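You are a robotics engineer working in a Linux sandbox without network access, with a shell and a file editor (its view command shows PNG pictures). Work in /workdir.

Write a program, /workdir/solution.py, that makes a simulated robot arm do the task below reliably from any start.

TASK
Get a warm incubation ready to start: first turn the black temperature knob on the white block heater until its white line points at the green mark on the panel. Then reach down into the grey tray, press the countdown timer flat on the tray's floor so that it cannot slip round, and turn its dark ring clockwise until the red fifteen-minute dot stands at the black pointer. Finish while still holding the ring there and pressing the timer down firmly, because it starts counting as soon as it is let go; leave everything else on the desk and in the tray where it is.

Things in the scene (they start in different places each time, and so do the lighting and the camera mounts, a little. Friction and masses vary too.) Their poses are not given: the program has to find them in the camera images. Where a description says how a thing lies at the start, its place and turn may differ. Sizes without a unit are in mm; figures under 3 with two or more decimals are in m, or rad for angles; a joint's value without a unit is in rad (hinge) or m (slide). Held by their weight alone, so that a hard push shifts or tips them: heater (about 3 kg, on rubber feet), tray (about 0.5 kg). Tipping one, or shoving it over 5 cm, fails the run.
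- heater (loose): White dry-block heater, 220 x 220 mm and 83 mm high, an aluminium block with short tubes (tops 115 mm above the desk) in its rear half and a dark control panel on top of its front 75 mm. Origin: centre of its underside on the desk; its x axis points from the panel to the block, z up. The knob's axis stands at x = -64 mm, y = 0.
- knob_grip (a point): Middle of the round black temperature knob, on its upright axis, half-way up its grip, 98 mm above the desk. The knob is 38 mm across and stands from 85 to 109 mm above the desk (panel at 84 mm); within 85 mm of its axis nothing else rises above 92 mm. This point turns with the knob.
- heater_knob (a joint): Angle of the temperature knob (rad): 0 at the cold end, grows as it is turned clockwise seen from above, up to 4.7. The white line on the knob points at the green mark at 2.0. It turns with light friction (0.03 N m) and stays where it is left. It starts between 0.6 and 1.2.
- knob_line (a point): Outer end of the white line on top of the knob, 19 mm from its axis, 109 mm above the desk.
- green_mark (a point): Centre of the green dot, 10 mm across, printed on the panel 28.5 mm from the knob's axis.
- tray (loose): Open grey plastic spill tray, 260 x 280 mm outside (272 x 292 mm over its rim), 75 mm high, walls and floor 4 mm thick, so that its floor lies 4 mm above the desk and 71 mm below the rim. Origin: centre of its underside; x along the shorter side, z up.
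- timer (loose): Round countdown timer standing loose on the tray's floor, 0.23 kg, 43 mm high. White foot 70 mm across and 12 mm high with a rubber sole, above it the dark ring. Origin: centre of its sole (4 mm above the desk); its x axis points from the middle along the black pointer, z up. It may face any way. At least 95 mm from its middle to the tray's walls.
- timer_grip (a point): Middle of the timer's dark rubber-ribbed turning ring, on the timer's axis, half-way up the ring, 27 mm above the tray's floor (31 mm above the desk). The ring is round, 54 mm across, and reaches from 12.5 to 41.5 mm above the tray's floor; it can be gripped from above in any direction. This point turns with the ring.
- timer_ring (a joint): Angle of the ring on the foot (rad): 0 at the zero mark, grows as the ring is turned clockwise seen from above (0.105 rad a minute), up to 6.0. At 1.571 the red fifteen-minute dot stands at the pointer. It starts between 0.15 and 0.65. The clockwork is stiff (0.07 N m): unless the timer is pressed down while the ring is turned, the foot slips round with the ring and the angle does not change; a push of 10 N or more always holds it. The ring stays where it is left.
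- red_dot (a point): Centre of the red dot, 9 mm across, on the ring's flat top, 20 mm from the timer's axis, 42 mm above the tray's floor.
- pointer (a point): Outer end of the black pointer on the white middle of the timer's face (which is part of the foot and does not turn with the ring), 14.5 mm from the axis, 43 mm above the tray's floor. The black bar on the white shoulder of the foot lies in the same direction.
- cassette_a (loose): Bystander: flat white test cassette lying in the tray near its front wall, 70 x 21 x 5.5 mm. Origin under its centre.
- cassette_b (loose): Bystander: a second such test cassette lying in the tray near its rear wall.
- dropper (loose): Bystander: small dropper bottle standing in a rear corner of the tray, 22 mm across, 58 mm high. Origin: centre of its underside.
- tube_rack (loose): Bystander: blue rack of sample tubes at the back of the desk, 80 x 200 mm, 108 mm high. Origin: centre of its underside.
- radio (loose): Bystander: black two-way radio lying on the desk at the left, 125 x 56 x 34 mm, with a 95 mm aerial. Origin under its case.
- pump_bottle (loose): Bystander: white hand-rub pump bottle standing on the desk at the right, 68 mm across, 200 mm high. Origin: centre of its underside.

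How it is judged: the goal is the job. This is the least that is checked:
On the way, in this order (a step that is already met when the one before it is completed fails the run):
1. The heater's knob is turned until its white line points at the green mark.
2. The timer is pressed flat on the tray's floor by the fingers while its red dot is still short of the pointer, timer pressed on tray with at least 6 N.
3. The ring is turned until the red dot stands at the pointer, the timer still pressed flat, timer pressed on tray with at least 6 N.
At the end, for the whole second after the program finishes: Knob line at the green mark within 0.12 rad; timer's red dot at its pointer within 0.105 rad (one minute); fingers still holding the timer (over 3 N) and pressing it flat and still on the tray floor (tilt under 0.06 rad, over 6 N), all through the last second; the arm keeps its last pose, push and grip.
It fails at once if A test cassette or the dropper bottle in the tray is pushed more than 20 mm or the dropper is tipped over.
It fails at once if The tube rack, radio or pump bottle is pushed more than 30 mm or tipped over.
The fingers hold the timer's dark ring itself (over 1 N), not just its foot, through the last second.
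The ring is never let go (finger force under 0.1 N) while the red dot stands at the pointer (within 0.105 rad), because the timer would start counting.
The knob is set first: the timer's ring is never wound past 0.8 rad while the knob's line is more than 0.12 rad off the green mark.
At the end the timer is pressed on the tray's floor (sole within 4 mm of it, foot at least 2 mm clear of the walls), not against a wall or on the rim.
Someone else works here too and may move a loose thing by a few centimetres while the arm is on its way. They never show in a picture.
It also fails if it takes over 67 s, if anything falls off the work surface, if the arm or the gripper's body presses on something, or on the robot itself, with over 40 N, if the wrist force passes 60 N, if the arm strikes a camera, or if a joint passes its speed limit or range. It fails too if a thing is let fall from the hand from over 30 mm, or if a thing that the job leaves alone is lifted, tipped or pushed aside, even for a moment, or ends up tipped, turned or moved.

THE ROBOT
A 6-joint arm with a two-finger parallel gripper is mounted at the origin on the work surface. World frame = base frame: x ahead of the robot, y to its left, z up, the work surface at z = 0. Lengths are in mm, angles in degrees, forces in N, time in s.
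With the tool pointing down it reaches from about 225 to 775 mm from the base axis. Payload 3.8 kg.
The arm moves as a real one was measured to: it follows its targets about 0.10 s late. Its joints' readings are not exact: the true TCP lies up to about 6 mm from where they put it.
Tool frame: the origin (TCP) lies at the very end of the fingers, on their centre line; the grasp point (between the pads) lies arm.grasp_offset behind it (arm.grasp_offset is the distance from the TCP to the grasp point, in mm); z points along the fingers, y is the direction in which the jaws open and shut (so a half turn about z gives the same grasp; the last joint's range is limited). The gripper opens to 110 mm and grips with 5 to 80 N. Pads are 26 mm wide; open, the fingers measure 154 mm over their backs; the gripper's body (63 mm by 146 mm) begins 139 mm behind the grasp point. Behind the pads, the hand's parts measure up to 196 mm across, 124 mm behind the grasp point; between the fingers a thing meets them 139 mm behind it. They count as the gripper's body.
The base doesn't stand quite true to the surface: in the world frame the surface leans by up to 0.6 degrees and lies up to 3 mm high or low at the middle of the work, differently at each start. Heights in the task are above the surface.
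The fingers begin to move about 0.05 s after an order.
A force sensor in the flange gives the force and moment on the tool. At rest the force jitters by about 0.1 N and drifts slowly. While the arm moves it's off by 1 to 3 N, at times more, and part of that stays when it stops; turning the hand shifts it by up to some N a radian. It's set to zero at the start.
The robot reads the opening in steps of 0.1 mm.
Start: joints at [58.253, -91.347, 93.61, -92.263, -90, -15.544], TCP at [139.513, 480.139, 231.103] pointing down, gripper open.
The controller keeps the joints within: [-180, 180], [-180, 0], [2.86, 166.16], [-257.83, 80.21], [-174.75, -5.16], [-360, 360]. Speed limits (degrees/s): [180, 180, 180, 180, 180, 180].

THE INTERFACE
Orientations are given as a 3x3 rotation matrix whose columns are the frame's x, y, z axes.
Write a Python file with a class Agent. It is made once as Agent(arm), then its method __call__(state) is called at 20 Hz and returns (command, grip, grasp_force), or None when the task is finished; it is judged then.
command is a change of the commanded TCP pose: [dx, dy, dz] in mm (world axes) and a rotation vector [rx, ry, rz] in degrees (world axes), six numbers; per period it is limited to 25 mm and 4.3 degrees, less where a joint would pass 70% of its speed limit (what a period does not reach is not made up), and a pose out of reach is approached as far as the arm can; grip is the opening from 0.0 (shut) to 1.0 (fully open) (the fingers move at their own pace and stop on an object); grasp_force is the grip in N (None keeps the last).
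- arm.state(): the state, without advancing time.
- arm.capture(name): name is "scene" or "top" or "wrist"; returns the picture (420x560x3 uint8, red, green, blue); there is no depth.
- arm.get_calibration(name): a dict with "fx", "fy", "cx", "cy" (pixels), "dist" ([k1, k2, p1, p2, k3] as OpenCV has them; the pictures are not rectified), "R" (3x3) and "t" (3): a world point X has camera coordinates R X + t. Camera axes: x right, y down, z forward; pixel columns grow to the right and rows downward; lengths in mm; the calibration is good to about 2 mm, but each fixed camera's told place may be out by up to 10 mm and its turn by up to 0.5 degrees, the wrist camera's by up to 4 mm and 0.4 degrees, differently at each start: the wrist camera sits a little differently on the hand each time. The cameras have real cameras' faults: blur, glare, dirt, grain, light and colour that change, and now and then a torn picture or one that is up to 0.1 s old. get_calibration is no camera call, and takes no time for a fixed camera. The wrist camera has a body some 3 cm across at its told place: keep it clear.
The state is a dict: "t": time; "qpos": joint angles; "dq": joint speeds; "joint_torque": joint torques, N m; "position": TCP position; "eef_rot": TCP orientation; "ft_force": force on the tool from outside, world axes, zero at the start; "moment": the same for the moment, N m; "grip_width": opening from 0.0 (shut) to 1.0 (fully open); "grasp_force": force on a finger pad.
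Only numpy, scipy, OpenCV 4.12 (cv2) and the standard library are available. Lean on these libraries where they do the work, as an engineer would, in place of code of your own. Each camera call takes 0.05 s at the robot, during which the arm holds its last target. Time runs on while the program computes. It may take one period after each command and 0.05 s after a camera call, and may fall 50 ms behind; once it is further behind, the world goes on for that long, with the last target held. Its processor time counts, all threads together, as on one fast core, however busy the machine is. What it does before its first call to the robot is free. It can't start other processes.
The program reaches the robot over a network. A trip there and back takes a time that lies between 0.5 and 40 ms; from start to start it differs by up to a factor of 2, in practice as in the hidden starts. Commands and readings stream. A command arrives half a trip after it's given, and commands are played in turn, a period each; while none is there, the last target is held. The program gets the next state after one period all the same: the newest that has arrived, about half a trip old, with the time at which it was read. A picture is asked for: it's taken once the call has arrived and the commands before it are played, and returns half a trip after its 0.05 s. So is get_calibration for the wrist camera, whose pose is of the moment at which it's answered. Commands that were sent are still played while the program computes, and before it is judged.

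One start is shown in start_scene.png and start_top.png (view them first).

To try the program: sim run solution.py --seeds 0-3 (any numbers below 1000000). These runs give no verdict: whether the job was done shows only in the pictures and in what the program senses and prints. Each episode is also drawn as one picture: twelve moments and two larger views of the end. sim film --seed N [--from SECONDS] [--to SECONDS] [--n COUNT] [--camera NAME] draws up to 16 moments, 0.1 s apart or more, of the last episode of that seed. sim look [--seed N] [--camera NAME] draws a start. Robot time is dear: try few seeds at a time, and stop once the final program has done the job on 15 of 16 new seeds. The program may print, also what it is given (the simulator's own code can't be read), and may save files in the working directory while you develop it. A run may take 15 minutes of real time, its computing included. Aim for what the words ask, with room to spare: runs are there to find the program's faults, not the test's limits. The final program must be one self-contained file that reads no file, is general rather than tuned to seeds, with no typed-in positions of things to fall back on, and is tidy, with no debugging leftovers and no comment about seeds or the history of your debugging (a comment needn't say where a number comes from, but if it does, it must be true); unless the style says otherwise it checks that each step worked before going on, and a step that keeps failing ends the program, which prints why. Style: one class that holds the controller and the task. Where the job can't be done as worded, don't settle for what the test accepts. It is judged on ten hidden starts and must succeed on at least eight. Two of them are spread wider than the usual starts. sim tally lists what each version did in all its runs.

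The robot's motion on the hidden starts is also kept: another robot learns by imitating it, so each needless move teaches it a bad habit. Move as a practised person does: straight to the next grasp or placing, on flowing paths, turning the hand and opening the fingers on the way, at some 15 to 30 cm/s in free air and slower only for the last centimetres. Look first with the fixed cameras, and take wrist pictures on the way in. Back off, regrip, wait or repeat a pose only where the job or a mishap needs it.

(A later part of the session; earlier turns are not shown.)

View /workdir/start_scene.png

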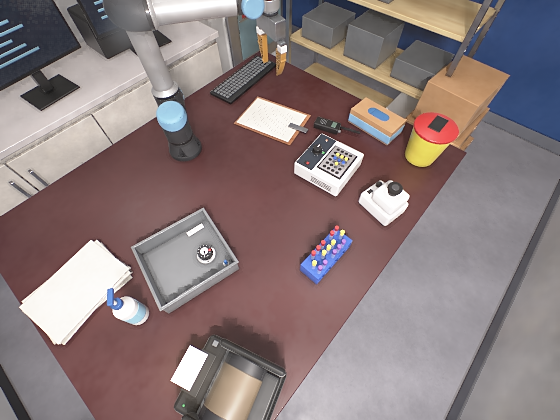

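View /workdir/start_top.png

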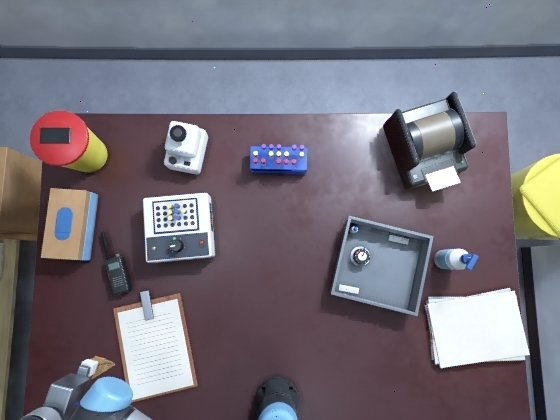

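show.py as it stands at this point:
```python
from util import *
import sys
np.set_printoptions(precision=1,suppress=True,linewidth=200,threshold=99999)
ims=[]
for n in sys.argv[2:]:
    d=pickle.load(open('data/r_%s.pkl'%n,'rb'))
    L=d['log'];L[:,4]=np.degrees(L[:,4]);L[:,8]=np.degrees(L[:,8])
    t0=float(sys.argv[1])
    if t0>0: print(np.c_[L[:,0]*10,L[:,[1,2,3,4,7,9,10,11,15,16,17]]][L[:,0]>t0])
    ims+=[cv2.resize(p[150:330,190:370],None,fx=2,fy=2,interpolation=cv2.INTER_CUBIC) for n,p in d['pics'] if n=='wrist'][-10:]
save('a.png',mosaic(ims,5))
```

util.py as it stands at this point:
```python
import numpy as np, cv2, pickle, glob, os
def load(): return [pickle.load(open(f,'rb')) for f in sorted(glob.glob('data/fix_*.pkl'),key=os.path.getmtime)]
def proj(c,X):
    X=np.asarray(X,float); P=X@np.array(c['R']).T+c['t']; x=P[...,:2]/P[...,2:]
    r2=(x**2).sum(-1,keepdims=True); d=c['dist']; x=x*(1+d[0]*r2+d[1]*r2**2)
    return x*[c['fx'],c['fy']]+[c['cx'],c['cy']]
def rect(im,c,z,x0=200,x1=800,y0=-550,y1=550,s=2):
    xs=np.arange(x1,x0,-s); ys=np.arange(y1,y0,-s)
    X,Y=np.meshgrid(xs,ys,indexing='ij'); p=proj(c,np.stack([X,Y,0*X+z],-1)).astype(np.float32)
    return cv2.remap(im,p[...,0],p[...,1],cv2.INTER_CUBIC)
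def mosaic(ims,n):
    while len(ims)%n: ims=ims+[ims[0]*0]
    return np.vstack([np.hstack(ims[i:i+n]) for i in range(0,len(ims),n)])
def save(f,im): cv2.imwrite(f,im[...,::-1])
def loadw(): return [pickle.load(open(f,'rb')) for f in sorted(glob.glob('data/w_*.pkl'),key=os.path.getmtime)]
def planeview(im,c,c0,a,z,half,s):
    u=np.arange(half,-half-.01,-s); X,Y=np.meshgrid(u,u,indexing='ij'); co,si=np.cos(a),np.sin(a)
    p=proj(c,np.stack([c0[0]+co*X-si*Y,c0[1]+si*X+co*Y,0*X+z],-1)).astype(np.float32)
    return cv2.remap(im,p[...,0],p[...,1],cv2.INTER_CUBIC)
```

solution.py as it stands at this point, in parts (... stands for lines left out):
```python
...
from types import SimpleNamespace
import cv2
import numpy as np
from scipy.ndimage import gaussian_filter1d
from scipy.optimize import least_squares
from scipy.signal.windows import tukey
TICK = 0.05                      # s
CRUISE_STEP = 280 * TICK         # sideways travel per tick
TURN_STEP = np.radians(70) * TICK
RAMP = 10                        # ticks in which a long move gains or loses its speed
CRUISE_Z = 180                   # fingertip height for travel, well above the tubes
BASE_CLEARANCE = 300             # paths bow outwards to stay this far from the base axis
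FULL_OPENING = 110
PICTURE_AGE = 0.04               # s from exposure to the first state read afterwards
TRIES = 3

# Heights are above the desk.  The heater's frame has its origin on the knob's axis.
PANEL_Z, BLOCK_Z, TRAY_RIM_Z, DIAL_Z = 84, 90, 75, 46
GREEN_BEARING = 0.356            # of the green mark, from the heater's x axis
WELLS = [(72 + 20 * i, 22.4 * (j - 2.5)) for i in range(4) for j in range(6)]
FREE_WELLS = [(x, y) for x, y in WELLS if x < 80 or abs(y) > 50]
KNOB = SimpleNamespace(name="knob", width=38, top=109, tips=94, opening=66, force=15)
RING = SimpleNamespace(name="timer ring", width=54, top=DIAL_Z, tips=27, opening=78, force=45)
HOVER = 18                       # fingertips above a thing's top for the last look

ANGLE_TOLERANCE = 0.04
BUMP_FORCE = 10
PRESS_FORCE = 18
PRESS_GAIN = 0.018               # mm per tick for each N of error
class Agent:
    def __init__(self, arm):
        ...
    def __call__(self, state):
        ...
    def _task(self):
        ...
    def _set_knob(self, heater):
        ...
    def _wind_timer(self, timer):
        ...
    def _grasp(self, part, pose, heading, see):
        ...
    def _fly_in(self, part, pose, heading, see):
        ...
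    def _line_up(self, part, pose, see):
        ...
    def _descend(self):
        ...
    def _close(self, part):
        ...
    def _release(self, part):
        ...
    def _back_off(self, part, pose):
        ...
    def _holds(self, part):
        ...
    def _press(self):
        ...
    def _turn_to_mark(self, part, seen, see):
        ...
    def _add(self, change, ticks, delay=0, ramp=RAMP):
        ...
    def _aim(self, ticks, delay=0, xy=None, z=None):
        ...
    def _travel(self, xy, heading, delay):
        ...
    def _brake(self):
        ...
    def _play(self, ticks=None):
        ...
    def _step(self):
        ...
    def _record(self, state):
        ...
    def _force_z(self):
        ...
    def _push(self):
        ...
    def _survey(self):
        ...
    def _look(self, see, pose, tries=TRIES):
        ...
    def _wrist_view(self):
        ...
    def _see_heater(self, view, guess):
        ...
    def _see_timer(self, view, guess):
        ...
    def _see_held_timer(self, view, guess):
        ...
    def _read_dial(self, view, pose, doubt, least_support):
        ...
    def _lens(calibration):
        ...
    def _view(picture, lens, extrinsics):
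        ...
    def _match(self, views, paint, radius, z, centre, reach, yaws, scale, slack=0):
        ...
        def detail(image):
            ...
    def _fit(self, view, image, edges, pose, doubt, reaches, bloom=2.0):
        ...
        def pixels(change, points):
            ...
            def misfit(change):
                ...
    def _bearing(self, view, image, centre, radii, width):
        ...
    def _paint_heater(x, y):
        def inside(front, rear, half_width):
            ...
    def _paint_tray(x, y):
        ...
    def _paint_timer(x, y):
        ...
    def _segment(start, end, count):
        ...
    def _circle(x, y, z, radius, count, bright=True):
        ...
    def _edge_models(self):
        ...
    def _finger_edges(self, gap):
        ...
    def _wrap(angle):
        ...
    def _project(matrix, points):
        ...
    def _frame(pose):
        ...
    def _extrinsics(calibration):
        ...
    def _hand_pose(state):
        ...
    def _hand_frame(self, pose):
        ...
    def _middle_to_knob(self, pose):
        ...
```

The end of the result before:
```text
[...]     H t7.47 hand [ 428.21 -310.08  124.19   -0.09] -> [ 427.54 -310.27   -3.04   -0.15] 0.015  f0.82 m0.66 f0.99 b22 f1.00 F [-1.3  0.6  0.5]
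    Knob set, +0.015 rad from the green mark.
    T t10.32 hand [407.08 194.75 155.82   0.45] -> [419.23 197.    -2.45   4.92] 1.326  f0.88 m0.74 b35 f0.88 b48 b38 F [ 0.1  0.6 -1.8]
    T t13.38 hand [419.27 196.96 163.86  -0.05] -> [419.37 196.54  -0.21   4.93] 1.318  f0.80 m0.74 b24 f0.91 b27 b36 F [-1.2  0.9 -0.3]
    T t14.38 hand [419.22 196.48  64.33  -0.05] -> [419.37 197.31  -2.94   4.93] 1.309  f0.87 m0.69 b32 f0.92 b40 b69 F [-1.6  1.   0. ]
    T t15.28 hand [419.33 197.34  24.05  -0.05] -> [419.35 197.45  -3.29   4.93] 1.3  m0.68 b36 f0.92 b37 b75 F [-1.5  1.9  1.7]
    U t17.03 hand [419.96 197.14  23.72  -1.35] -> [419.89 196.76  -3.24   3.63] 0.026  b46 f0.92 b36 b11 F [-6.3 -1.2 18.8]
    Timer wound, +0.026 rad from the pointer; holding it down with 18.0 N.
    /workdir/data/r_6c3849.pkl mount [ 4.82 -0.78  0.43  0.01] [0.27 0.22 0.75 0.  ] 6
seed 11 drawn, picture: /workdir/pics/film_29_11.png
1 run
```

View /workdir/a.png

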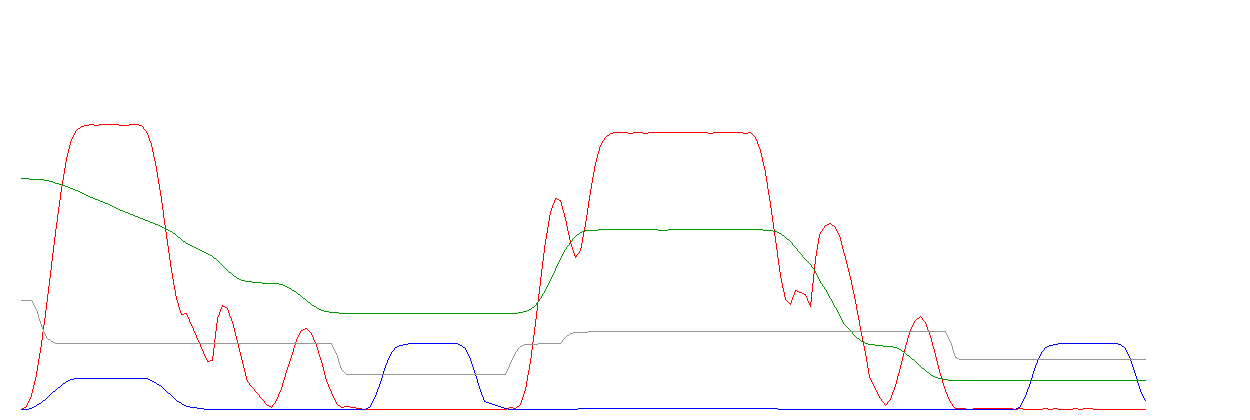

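```bash
cd /workdir; python3 show.py 4.8 6c3849 | head -24; python3 show.py 0 5c805b; python3 -c "
from util import *
d=pickle.load(open('data/r_6c3849.pkl','rb'));P=[p for n,p in d['pics'] if n=='wrist']
save('a.png',mosaic([cv2.resize(p[170:310,210:350],None,fx=4,fy=4,interpolation=cv2.INTER_CUBIC) for p in P[1:4]],3))"
```

View /workdir/a.png

```text
[[  48.2  428.2 -310.2  119.4   54.   106.2   -0.4    0.5    1.    66.     0.    -0.1]
 [  48.8  428.2 -310.2  115.2   54.   101.3    0.4    0.1    1.3   66.     0.    -0.1]
 [  49.2  428.2 -310.1  110.4   54.    97.1   -0.5    0.     0.6   66.     0.    -0.1]
 [  49.8  428.1 -310.   105.5   54.    93.9   -0.5   -1.8    0.6   66.     0.    -0.1]
 [  50.2  428.1 -310.   100.9   54.    91.9   -0.5   -0.4   -0.1   66.     0.    -0.1]
 [  50.8  428.  -309.9   96.9   54.    90.9   -1.2   -0.7    0.1   66.     0.    -0.1]
 [  51.2  428.  -309.8   94.    54.    90.7   -1.     0.4    0.5   66.     0.    -0.1]
 [  51.8  428.  -309.9   92.2   54.    90.7   -0.5   -0.1    0.4   66.     0.    -0.1]
 [  52.2  428.  -309.9   91.2   54.    90.7   -0.2   -0.2    0.    66.     0.    -0.1]
 [  52.8  428.  -309.9   90.8   54.    90.7   -0.1   -0.4    0.5   57.     0.    -0.1]
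 [  53.2  428.1 -309.9   90.7   54.    90.7   -0.7   -0.3    0.3   40.1    0.     0.4]
 [  53.8  427.6 -309.6   90.5   54.    90.7   -6.     4.3    6.7   35.3   15.     0.4]
 [  55.7  427.6 -309.6   90.6   54.    90.7   -6.5    3.9    5.1   35.3   15.     0.4]
 [  56.2  427.6 -309.6   90.6   53.8   90.7   -6.1    4.1    5.2   35.3   15.     0.4]
 [  56.7  427.6 -309.6   90.6   53.1   90.7   -6.5    4.     5.2   35.3   15.     0.4]
 [  57.2  427.6 -309.6   90.6   51.8   90.7   -6.4    3.2    4.9   35.3   15.     0.4]
 [  57.7  427.6 -309.6   90.6   49.6   90.7   -6.4    3.     5.1   35.3   15.     0.4]
 [  58.2  427.6 -309.6   90.6   46.8   90.7   -6.5    3.1    4.9   35.3   15.     0.4]
 [  58.7  427.6 -309.6   90.6   43.7   90.7   -5.7    3.4    5.6   35.3   15.     0.4]
 [  59.2  427.6 -309.6   90.6   40.4   90.7   -6.     4.4    5.1   35.3   15.     0.4]
 [  59.7  427.6 -309.6   90.6   37.1   90.7   -6.5    4.2    5.    35.3   15.     0.4]
 [  60.2  427.6 -309.6   90.6   33.8   90.7   -6.8    4.3    4.8   35.3   15.     0.4]
 [  60.7  427.6 -309.6   90.6   30.5   90.7   -6.7    4.4    5.9   35.3   15.     0.4]
 [  61.2  427.6 -309.6   90.6   27.2   90.7   -7.5    4.4    5.6   35.3   15.     0.4]
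Exception ignored on flushing sys.stdout:
BrokenPipeError: [Errno 32] Broken pipe
```

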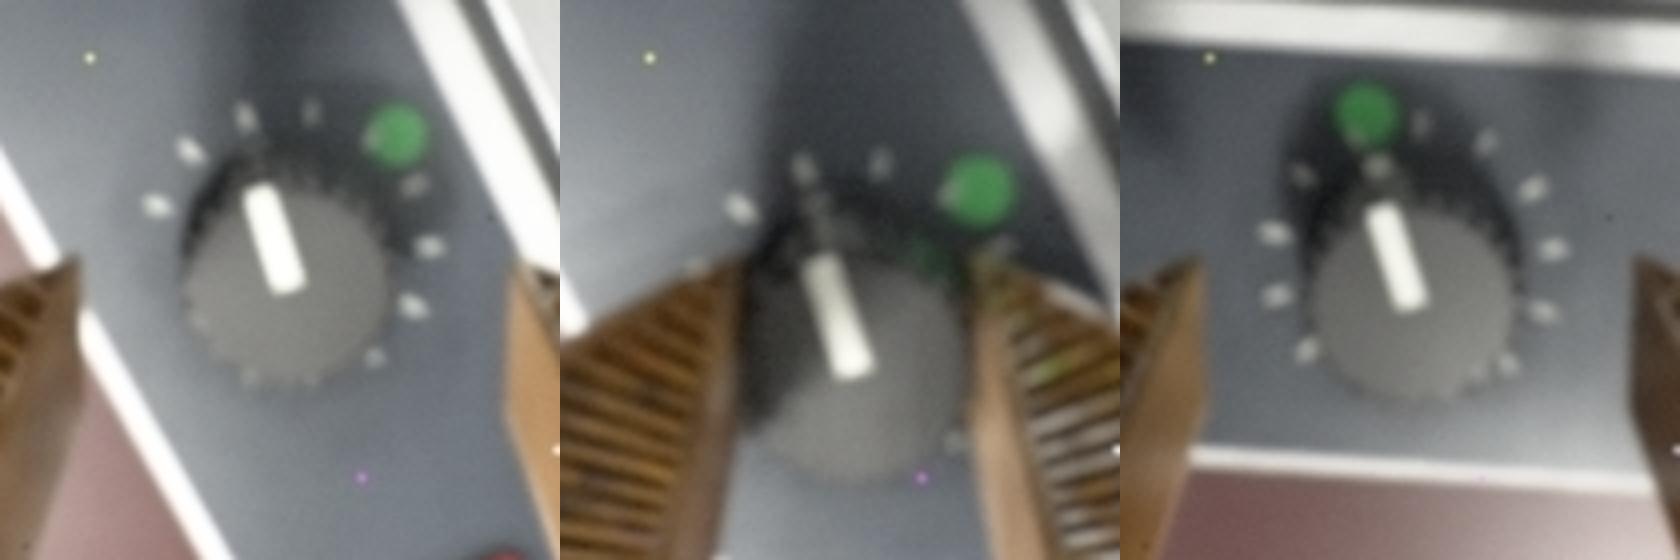

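```bash
cd /workdir; sed -i 's/tips=94, opening=66, force=15/tips=95, opening=66, force=10/' solution.py; sed -n 1,215p solution.py; sim run solution.py --seeds 100-107
```

```text
"""Set the block heater's knob, then press the timer down and wind it to 15 minutes.

Lengths are in mm, angles in rad, forces in N and durations in control periods (ticks).
The hand always points down, so its pose is (x, y, z, heading), the heading being the
direction from the tool axis to the wrist camera.  Things have poses (x, y, z, yaw).
"""
from types import SimpleNamespace

import cv2
import numpy as np
from scipy.ndimage import gaussian_filter1d
from scipy.optimize import least_squares
from scipy.signal.windows import tukey

TICK = 0.05                      # s
CRUISE_STEP = 280 * TICK         # sideways travel per tick
TURN_STEP = np.radians(70) * TICK
RAMP = 10                        # ticks in which a long move gains or loses its speed
CRUISE_Z = 180                   # fingertip height for travel, well above the tubes
BASE_CLEARANCE = 300             # paths bow outwards to stay this far from the base axis
FULL_OPENING = 110
PICTURE_AGE = 0.04               # s from exposure to the first state read afterwards
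TRIES = 3

# Heights are above the desk.  The heater's frame has its origin on the knob's axis.
PANEL_Z, BLOCK_Z, TRAY_RIM_Z, DIAL_Z = 84, 90, 75, 46
GREEN_BEARING = 0.356            # of the green mark, from the heater's x axis
WELLS = [(72 + 20 * i, 22.4 * (j - 2.5)) for i in range(4) for j in range(6)]
FREE_WELLS = [(x, y) for x, y in WELLS if x < 80 or abs(y) > 50]
KNOB = SimpleNamespace(name="knob", width=38, top=109, tips=95, opening=66, force=10)
RING = SimpleNamespace(name="timer ring", width=54, top=DIAL_Z, tips=27, opening=78, force=45)
HOVER = 18                       # fingertips above a thing's top for the last look

ANGLE_TOLERANCE = 0.04
BUMP_FORCE = 10
PRESS_FORCE = 18
PRESS_GAIN = 0.018               # mm per tick for each N of error


class Agent:
    def __init__(self, arm):
        cv2.setNumThreads(1)
        self.heater_edges, self.line_edges, self.dial_edges = self._edge_models()
        self.arm = arm
        self.state = arm.state()
        self.history = []
        self._record(self.state)
        self.pose = self._hand_pose(self.state)     # as commanded so far
        self.plan = np.zeros((0, 4))                # pose changes for the ticks to come
        self.opening, self.grip_force = FULL_OPENING, KNOB.force
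        self.force_zero = 0.0
        self.pressing = False

        wrist = arm.get_calibration("wrist")
        self.lens = self._lens(wrist)
        self.mount = self._extrinsics(wrist) @ self._hand_frame(self.pose)
        self.mount_errors = []
        self.task = self._task()

    def __call__(self, state):
        self._record(state)
        try:
            return next(self.task, None)
        except RuntimeError as reason:
            print(f"Stopped: {reason}")
            return None

    # ------------------------------------------------------------------ the task

    def _task(self):
        heater, timer = self._survey()
        yield from self._set_knob(heater)
        yield from self._wind_timer(timer)

    def _set_knob(self, heater):
        # This heading keeps the green mark on the camera's side throughout the turn.
        heading = heater[3] + np.radians(60)
        seen = yield from self._grasp(KNOB, heater, heading, self._see_heater)
        heater = seen.pose
        seen = yield from self._turn_to_mark(KNOB, seen, self._see_heater)
        yield from self._release(KNOB)
        if seen is None:                            # unreadable while held: check from above
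            yield from self._back_off(KNOB, heater)
            seen = yield from self._line_up(KNOB, heater, self._see_heater)
            if abs(seen.to_go) > 2 * ANGLE_TOLERANCE:
                raise RuntimeError(f"the knob was left {seen.to_go:+.2f} rad from the green mark")
        print(f"Knob set, {seen.to_go:+.3f} rad from the green mark.")

    def _wind_timer(self, timer):
        # Turn the hand only as far as keeps the camera on the side away from the arm.
        outward = np.arctan2(timer[1], timer[0])
        heading = outward + np.clip(self._wrap(self.pose[3] - outward), 0, np.pi / 2)
        seen = yield from self._grasp(RING, timer, heading, self._see_timer)
        yield from self._press()
        seen = yield from self._turn_to_mark(RING, seen, self._see_held_timer)
        yield from self._press()
        if seen is None:
            raise RuntimeError("wound the timer and am holding it down, but cannot read its dial")
        if not self._holds(RING):
            raise RuntimeError("the timer ring slipped out of the fingers")
        print(f"Timer wound, {seen.to_go:+.3f} rad from the pointer; "
              f"holding it down with {self._push():.1f} N.")

    def _grasp(self, part, pose, heading, see):
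        """Travel to a round part, take it from above, and return the last sight of it."""
        self.grip_force = part.force
        pose = yield from self._fly_in(part, pose, heading, see)
        for _ in range(TRIES):
            seen = yield from self._line_up(part, pose, see)
            pose = seen.pose
            self._aim(6, xy=pose[:2])
            self._aim(13, z=pose[2] + part.tips)
            if (yield from self._descend()) and (yield from self._close(part)):
                seen = self._look(see, pose) or seen
                if np.linalg.norm(seen.pose[:2] - self.pose[:2]) < 5:
                    return seen
            yield from self._release(part)
            yield from self._back_off(part, pose)
        raise RuntimeError(f"could not get hold of the {part.name}")

    def _fly_in(self, part, pose, heading, see):
        """One flowing move to just above the part, corrected by a look on the way down."""
        hover = part.top + HOVER
        rise = max(CRUISE_Z - self.pose[2], 0)
        delay = 7 if rise else 0
        ticks = delay + self._travel(pose[:2], heading, delay)
        self._aim(14 if rise else ticks, z=CRUISE_Z)
        self._aim(12 + (CRUISE_Z - hover) / 12, delay=ticks - 7, z=hover)
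        yield from self._play(delay + 2)
        self.opening = part.opening
        yield from self._play(ticks - delay - 1)

        seen = self._look(see, pose, tries=1)
        if seen is not None:
            pose = np.r_[seen.pose[:2], pose[2], seen.pose[3]]
            shift = np.linalg.norm(pose[:2] - self.pose[:2])
            if shift > 20:                          # it was moved: go across before going down
                self._brake()
                self._aim(16, delay=5, z=hover)
            self._aim(6 + shift / 8, xy=pose[:2])
        yield from self._play()
        return pose

    def _line_up(self, part, pose, see):
        """Look from above the part until it is seen to lie between the fingers."""
        other_headings = [0.5, -1.0, 0.5]
        for _ in range(3 * TRIES):
            seen = self._look(see, pose)
            if seen is None:                        # a higher, turned view is wider and has other glare
                if not other_headings:
                    break
                turn = other_headings.pop(0)
                self._add([0, 0, 50, turn], RAMP + abs(turn) / TURN_STEP)
            else:
                pose = seen.pose
                hover = pose[2] + part.top + HOVER
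                shift = np.linalg.norm(pose[:2] - self.pose[:2])
                if shift < 10 and self.pose[2] < hover + 15:
                    return seen
                self._aim(6 + shift / 8, xy=pose[:2])
                self._aim(6 + abs(self.pose[2] - hover) / 8, delay=shift / 8, z=hover)
            yield from self._play()
        raise RuntimeError(f"could not find the {part.name} with the wrist camera")

    def _descend(self):
        """Play the planned descent; stop, and return False, if the fingers land on something."""
        self.force_zero = self._force_z()
        while len(self.plan):
            yield self._step()
            if self._push() > BUMP_FORCE:
                self.plan = self.plan[:0]
                self._aim(3, z=self.state["position"][2] + 5)
                yield from self._play()
                return False
        return True

    def _close(self, part):
        self.opening = 0
        yield from self._play(3)
        self.force_zero = self._force_z()
        for _ in range(30):
            yield self._step()
            if self._holds(part):
                return True
        return False

    def _release(self, part):
        self.opening = part.opening
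        for _ in range(20):
            yield self._step()
            if self.state["grip_width"] * FULL_OPENING > part.width + 6:
                return
        raise RuntimeError("the fingers do not open")

    def _back_off(self, part, pose):
        self._aim(12, z=pose[2] + part.top + HOVER)
        yield from self._play()

    def _holds(self, part):
        gap = self.state["grip_width"] * FULL_OPENING
        return -8 < gap - part.width < 4 and self.state["grasp_force"] > 0.6 * part.force

    def _press(self):
        """Switch on the downward force control and wait until it has the force."""
        self.pressing = True
        start = self.pose[2]
        for _ in range(100):
            if abs(self._push() - PRESS_FORCE) < 3:
                return
            if start - self.pose[2] > 8:
                break
            yield self._step()
        raise RuntimeError("could not press the timer on the tray's floor")

    def _turn_to_mark(self, part, seen, see):
seed 100: ran (14.29 s, 0.33 s of it while the program computed)
  peaks (forces smoothed over 0.04 s; joint_speed as a share of its limit): {'wrist_N': 19.6, 'joint_speed': 0.36}
  printed:
    Knob set, -0.004 rad from the green mark.
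    Timer wound, -0.009 rad from the pointer; holding it down with 18.2 N.
seed 101: ran (13.17 s, 0.5 s of it while the program computed)
  peaks (forces smoothed over 0.04 s; joint_speed as a share of its limit): {'wrist_N': 19.15, 'joint_speed': 0.36}
  printed:
    Knob set, +0.010 rad from the green mark.
    Timer wound, +0.000 rad from the pointer; holding it down with 17.8 N.
seed 102: ran (14.12 s, 0.55 s of it while the program computed)
  peaks (forces smoothed over 0.04 s; joint_speed as a share of its limit): {'wrist_N': 19.92, 'joint_speed': 0.36}
  printed:
    Knob set, +0.003 rad from the green mark.
    Timer wound, +0.009 rad from the pointer; holding it down with 18.1 N.
seed 103: ran (13.3 s, 0.53 s of it while the program computed)
  peaks (forces smoothed over 0.04 s; joint_speed as a share of its limit): {'wrist_N': 18.71, 'joint_speed': 0.37}
  printed:
    Knob set, +0.006 rad from the green mark.
    Timer wound, +0.017 rad from the pointer; holding it down with 17.5 N.
seed 104: ran (13.6 s, 0.53 s of it while the program computed)
  peaks (forces smoothed over 0.04 s; joint_speed as a share of its limit): {'wrist_N': 20.42, 'joint_speed': 0.37}
  printed:
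    Knob set, +0.005 rad from the green mark.
    Timer wound, +0.009 rad from the pointer; holding it down with 18.0 N.
seed 105: ran (14.72 s, 0.56 s of it while the program computed)
  peaks (forces smoothed over 0.04 s; joint_speed as a share of its limit): {'wrist_N': 20.04, 'joint_speed': 0.37}
  printed:
    Knob set, +0.006 rad from the green mark.
    Timer wound, +0.009 rad from the pointer; holding it down with 18.1 N.
seed 106: ran (13.29 s, 0.57 s of it while the program computed)
  peaks (forces smoothed over 0.04 s; joint_speed as a share of its limit): {'wrist_N': 20.03, 'joint_speed': 0.37}
  printed:
    Knob set, +0.011 rad from the green mark.
    Timer wound, +0.017 rad from the pointer; holding it down with 17.9 N.
seed 107: ran (13.6 s, 0.47 s of it while the program computed)
  peaks (forces smoothed over 0.04 s; joint_speed as a share of its limit): {'wrist_N': 19.13, 'joint_speed': 0.37}
  printed:
    Knob set, +0.004 rad from the green mark.
    Timer wound, +0.026 rad from the pointer; holding it down with 17.7 N.
seed 100 drawn, picture: /workdir/pics/film_37_100.png
seed 101 drawn, picture: /workdir/pics/film_37_101.png
seed 102 drawn, picture: /workdir/pics/film_37_102.png
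seed 103 drawn, picture: /workdir/pics/film_37_103.png
seed 104 drawn, picture: /workdir/pics/film_37_104.png
seed 105 drawn, picture: /workdir/pics/film_37_105.png
seed 106 drawn, picture: /workdir/pics/film_37_106.png
seed 107 drawn, picture: /workdir/pics/film_37_107.png
8 run
```

```bash
cd /workdir; sim run solution.py --seeds 108-115 | grep -v drawn; python3 -c "
from util import *
F=sorted(glob.glob('pics/film_*_1[01][0-9].png'),key=lambda f:f[-7:]);I=[cv2.imread(f)[...,::-1] for f in F]
save('a.png',mosaic([cv2.resize(i[830:1030,200:400],None,fx=1.8,fy=1.8,interpolation=cv2.INTER_CUBIC) for i in I],4))
save('b.png',mosaic([cv2.resize(i[810:1030,690:1110],None,fx=1.15,fy=1.15,interpolation=cv2.INTER_CUBIC) for i in I],4))"; sim tally
```

View /workdir/a.png

View /workdir/b.png

```text
seed 108: ran (14.66 s, 0.49 s of it while the program computed)
  peaks (forces smoothed over 0.04 s; joint_speed as a share of its limit): {'wrist_N': 19.43, 'joint_speed': 0.37}
  printed:
    Knob set, +0.012 rad from the green mark.
    Timer wound, +0.026 rad from the pointer; holding it down with 18.2 N.
seed 109: ran (12.97 s, 0.49 s of it while the program computed)
  peaks (forces smoothed over 0.04 s; joint_speed as a share of its limit): {'wrist_N': 19.14, 'joint_speed': 0.37}
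  printed:
    Knob set, +0.027 rad from the green mark.
    Timer wound, -0.026 rad from the pointer; holding it down with 17.3 N.
seed 110: ran (13.16 s, 0.48 s of it while the program computed)
  peaks (forces smoothed over 0.04 s; joint_speed as a share of its limit): {'wrist_N': 19.34, 'joint_speed': 0.37}
  printed:
    Knob set, -0.001 rad from the green mark.
    Timer wound, -0.009 rad from the pointer; holding it down with 17.8 N.
seed 111: ran (14.12 s, 0.5 s of it while the program computed)
  peaks (forces smoothed over 0.04 s; joint_speed as a share of its limit): {'wrist_N': 18.93, 'joint_speed': 0.37}
  printed:
    Knob set, +0.017 rad from the green mark.
    Timer wound, +0.000 rad from the pointer; holding it down with 17.9 N.
seed 112: ran (15.34 s, 0.66 s of it while the program computed)
  peaks (forces smoothed over 0.04 s; joint_speed as a share of its limit): {'wrist_N': 19.29, 'joint_speed': 0.37}
  printed:
    Knob set, -0.008 rad from the green mark.
    Timer wound, +0.000 rad from the pointer; holding it down with 18.2 N.
seed 113: ran (14.37 s, 0.38 s of it while the program computed)
  peaks (forces smoothed over 0.04 s; joint_speed as a share of its limit): {'wrist_N': 19.77, 'joint_speed': 0.37}
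  printed:
    Knob set, +0.010 rad from the green mark.
    Timer wound, +0.035 rad from the pointer; holding it down with 17.4 N.
seed 114: ran (12.61 s, 0.49 s of it while the program computed)
  peaks (forces smoothed over 0.04 s; joint_speed as a share of its limit): {'wrist_N': 19.6, 'joint_speed': 0.37}
  printed:
    Knob set, +0.025 rad from the green mark.
    Timer wound, +0.017 rad from the pointer; holding it down with 18.8 N.
seed 115: ran (13.64 s, 0.47 s of it while the program computed)
  peaks (forces smoothed over 0.04 s; joint_speed as a share of its limit): {'wrist_N': 19.11, 'joint_speed': 0.37}
  printed:
    Knob set, -0.002 rad from the green mark.
    Timer wound, -0.035 rad from the pointer; holding it down with 18.4 N.
8 run
version 1, probe.py: 1 runs, on seeds 0; peak wrist force 0 N, highest fall 0 mm, largest shift of a thing to be left alone 0 mm
version 2, probe.py: 12 runs, on seeds 0-11; peak wrist force 0 N, highest fall 0 mm, largest shift of a thing to be left alone 0 mm
version 3, probe2.py: 4 runs, on seeds 0-3; peak wrist force 3 N, highest fall 0 mm, largest shift of a thing to be left alone 0 mm
version 4, dev.py: 2 runs, on seeds 0-1; peak wrist force 20 N, highest fall 0 mm, largest shift of a thing to be left alone 1 mm
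version 5, dev.py: 6 runs, on seeds 2-7; peak wrist force 20 N, highest fall 0 mm, largest shift of a thing to be left alone 2 mm
version 6, devA.py: 2 runs, on seeds 8-9; peak wrist force 20 N, highest fall 0 mm, largest shift of a thing to be left alone 1 mm
version 7, devB.py: 1 runs, on seeds 10; peak wrist force 18 N, highest fall 0 mm, largest shift of a thing to be left alone 1 mm
version 8, devA.py: 1 runs, on seeds 11; peak wrist force 20 N, highest fall 0 mm, largest shift of a thing to be left alone 1 mm
version 9, solution.py as it stands: 16 runs, on seeds 100-115; peak wrist force 20 N, highest fall 0 mm, largest shift of a thing to be left alone 2 mm
```

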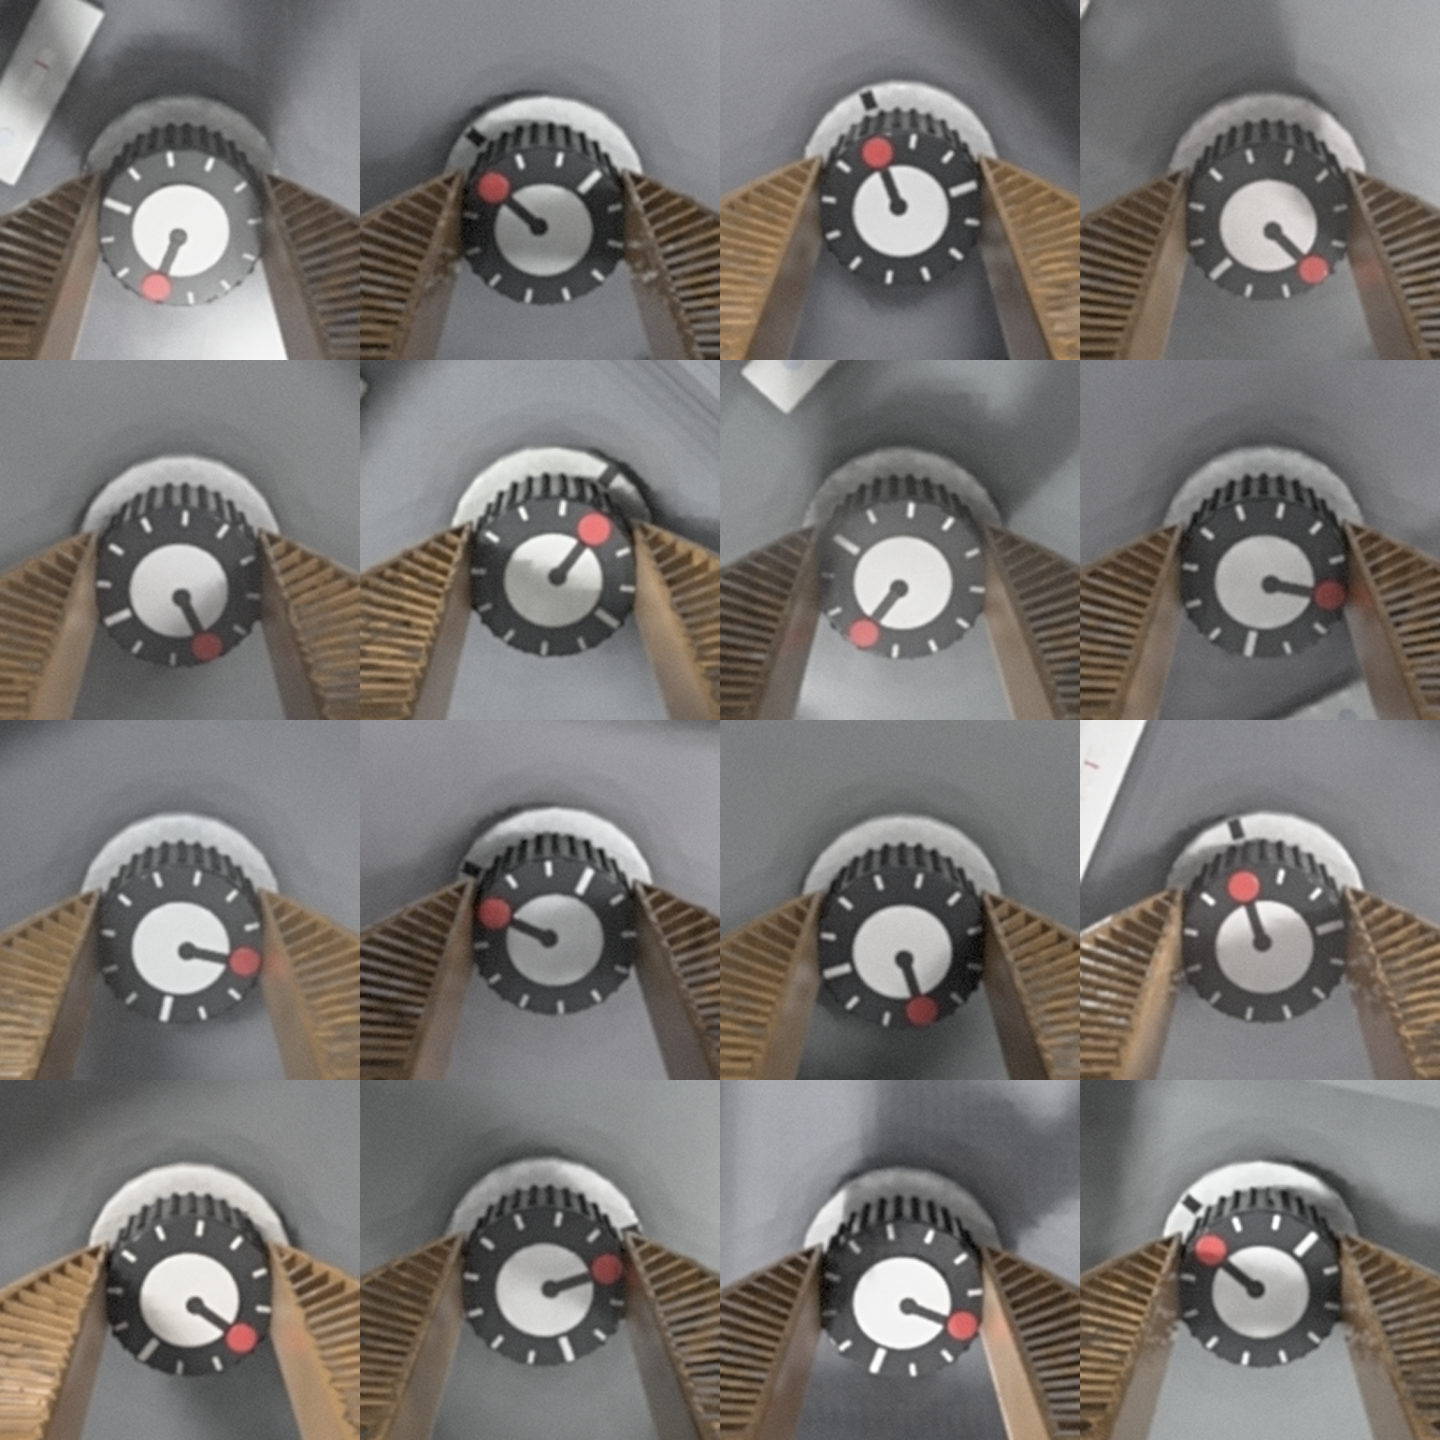

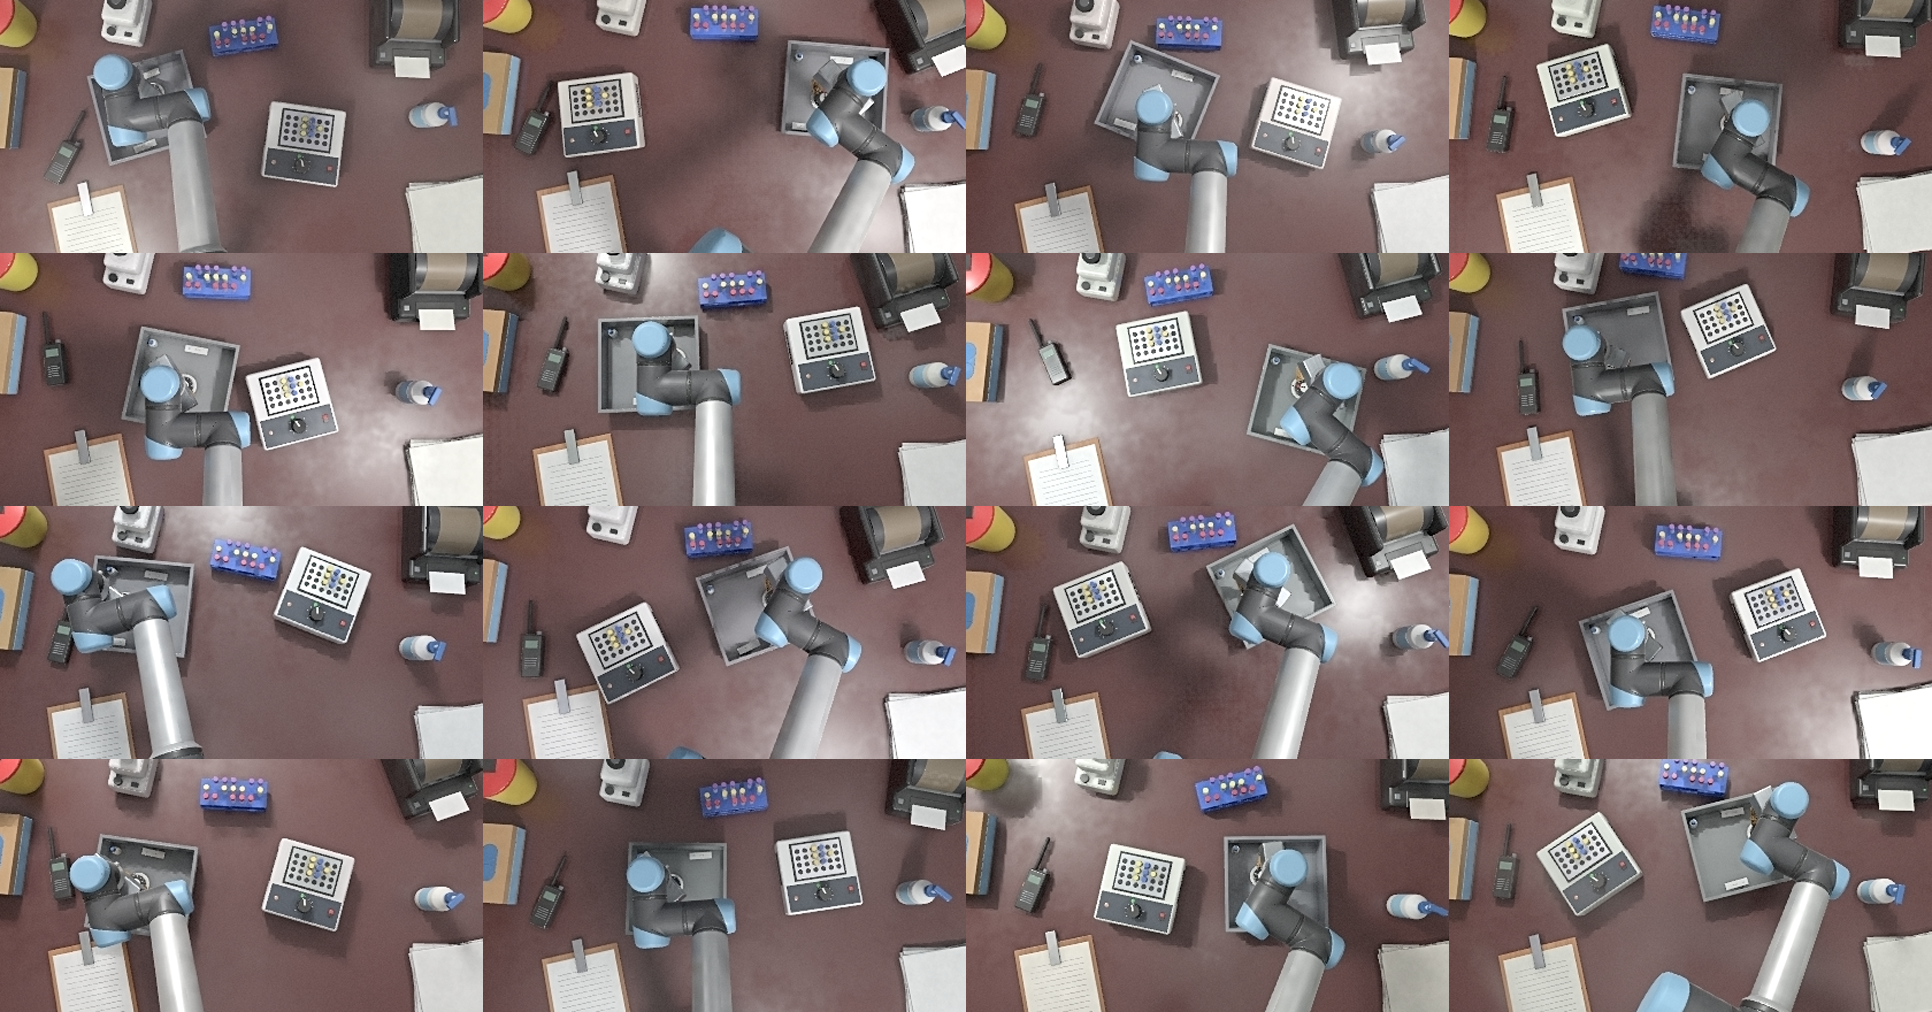

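```bash
cd /workdir; sim film --seed 112 --camera wrist --n 16 --from 2.5 --to 13; mkdir -p dev_files; mv probe*.py coarse.py geo*.py off*.py dev*.py show.py util.py mkdev.sh data a.png b.png c.png dev_files/; rm -rf __pycache__; cp $(ls -t pics/*.png | head -1) /tmp/f.png; ls; python3 -m pyflakes solution.py 2>&1 | head -3; grep -n -i "seed\|open(\|debug" solution.py; sim tally | tail -1
```

View /tmp/f.png

```text
picture: /workdir/pics/part_0_112.png
dev_files
pics
solution.py
start_scene.png
start_top.png
version 9, solution.py as it stands: 16 runs, on seeds 100-115; peak wrist force 20 N, highest fall 0 mm, largest shift of a thing to be left alone 2 mm
```

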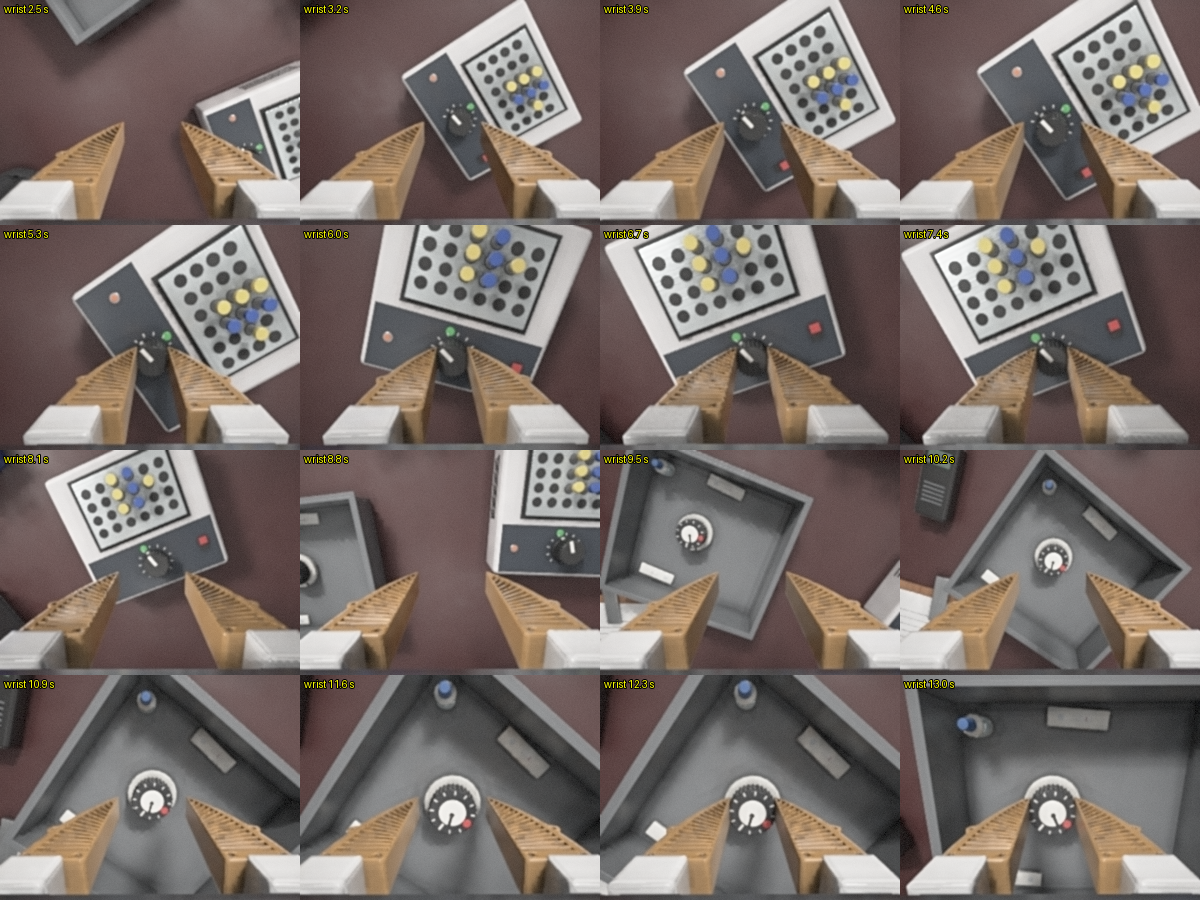

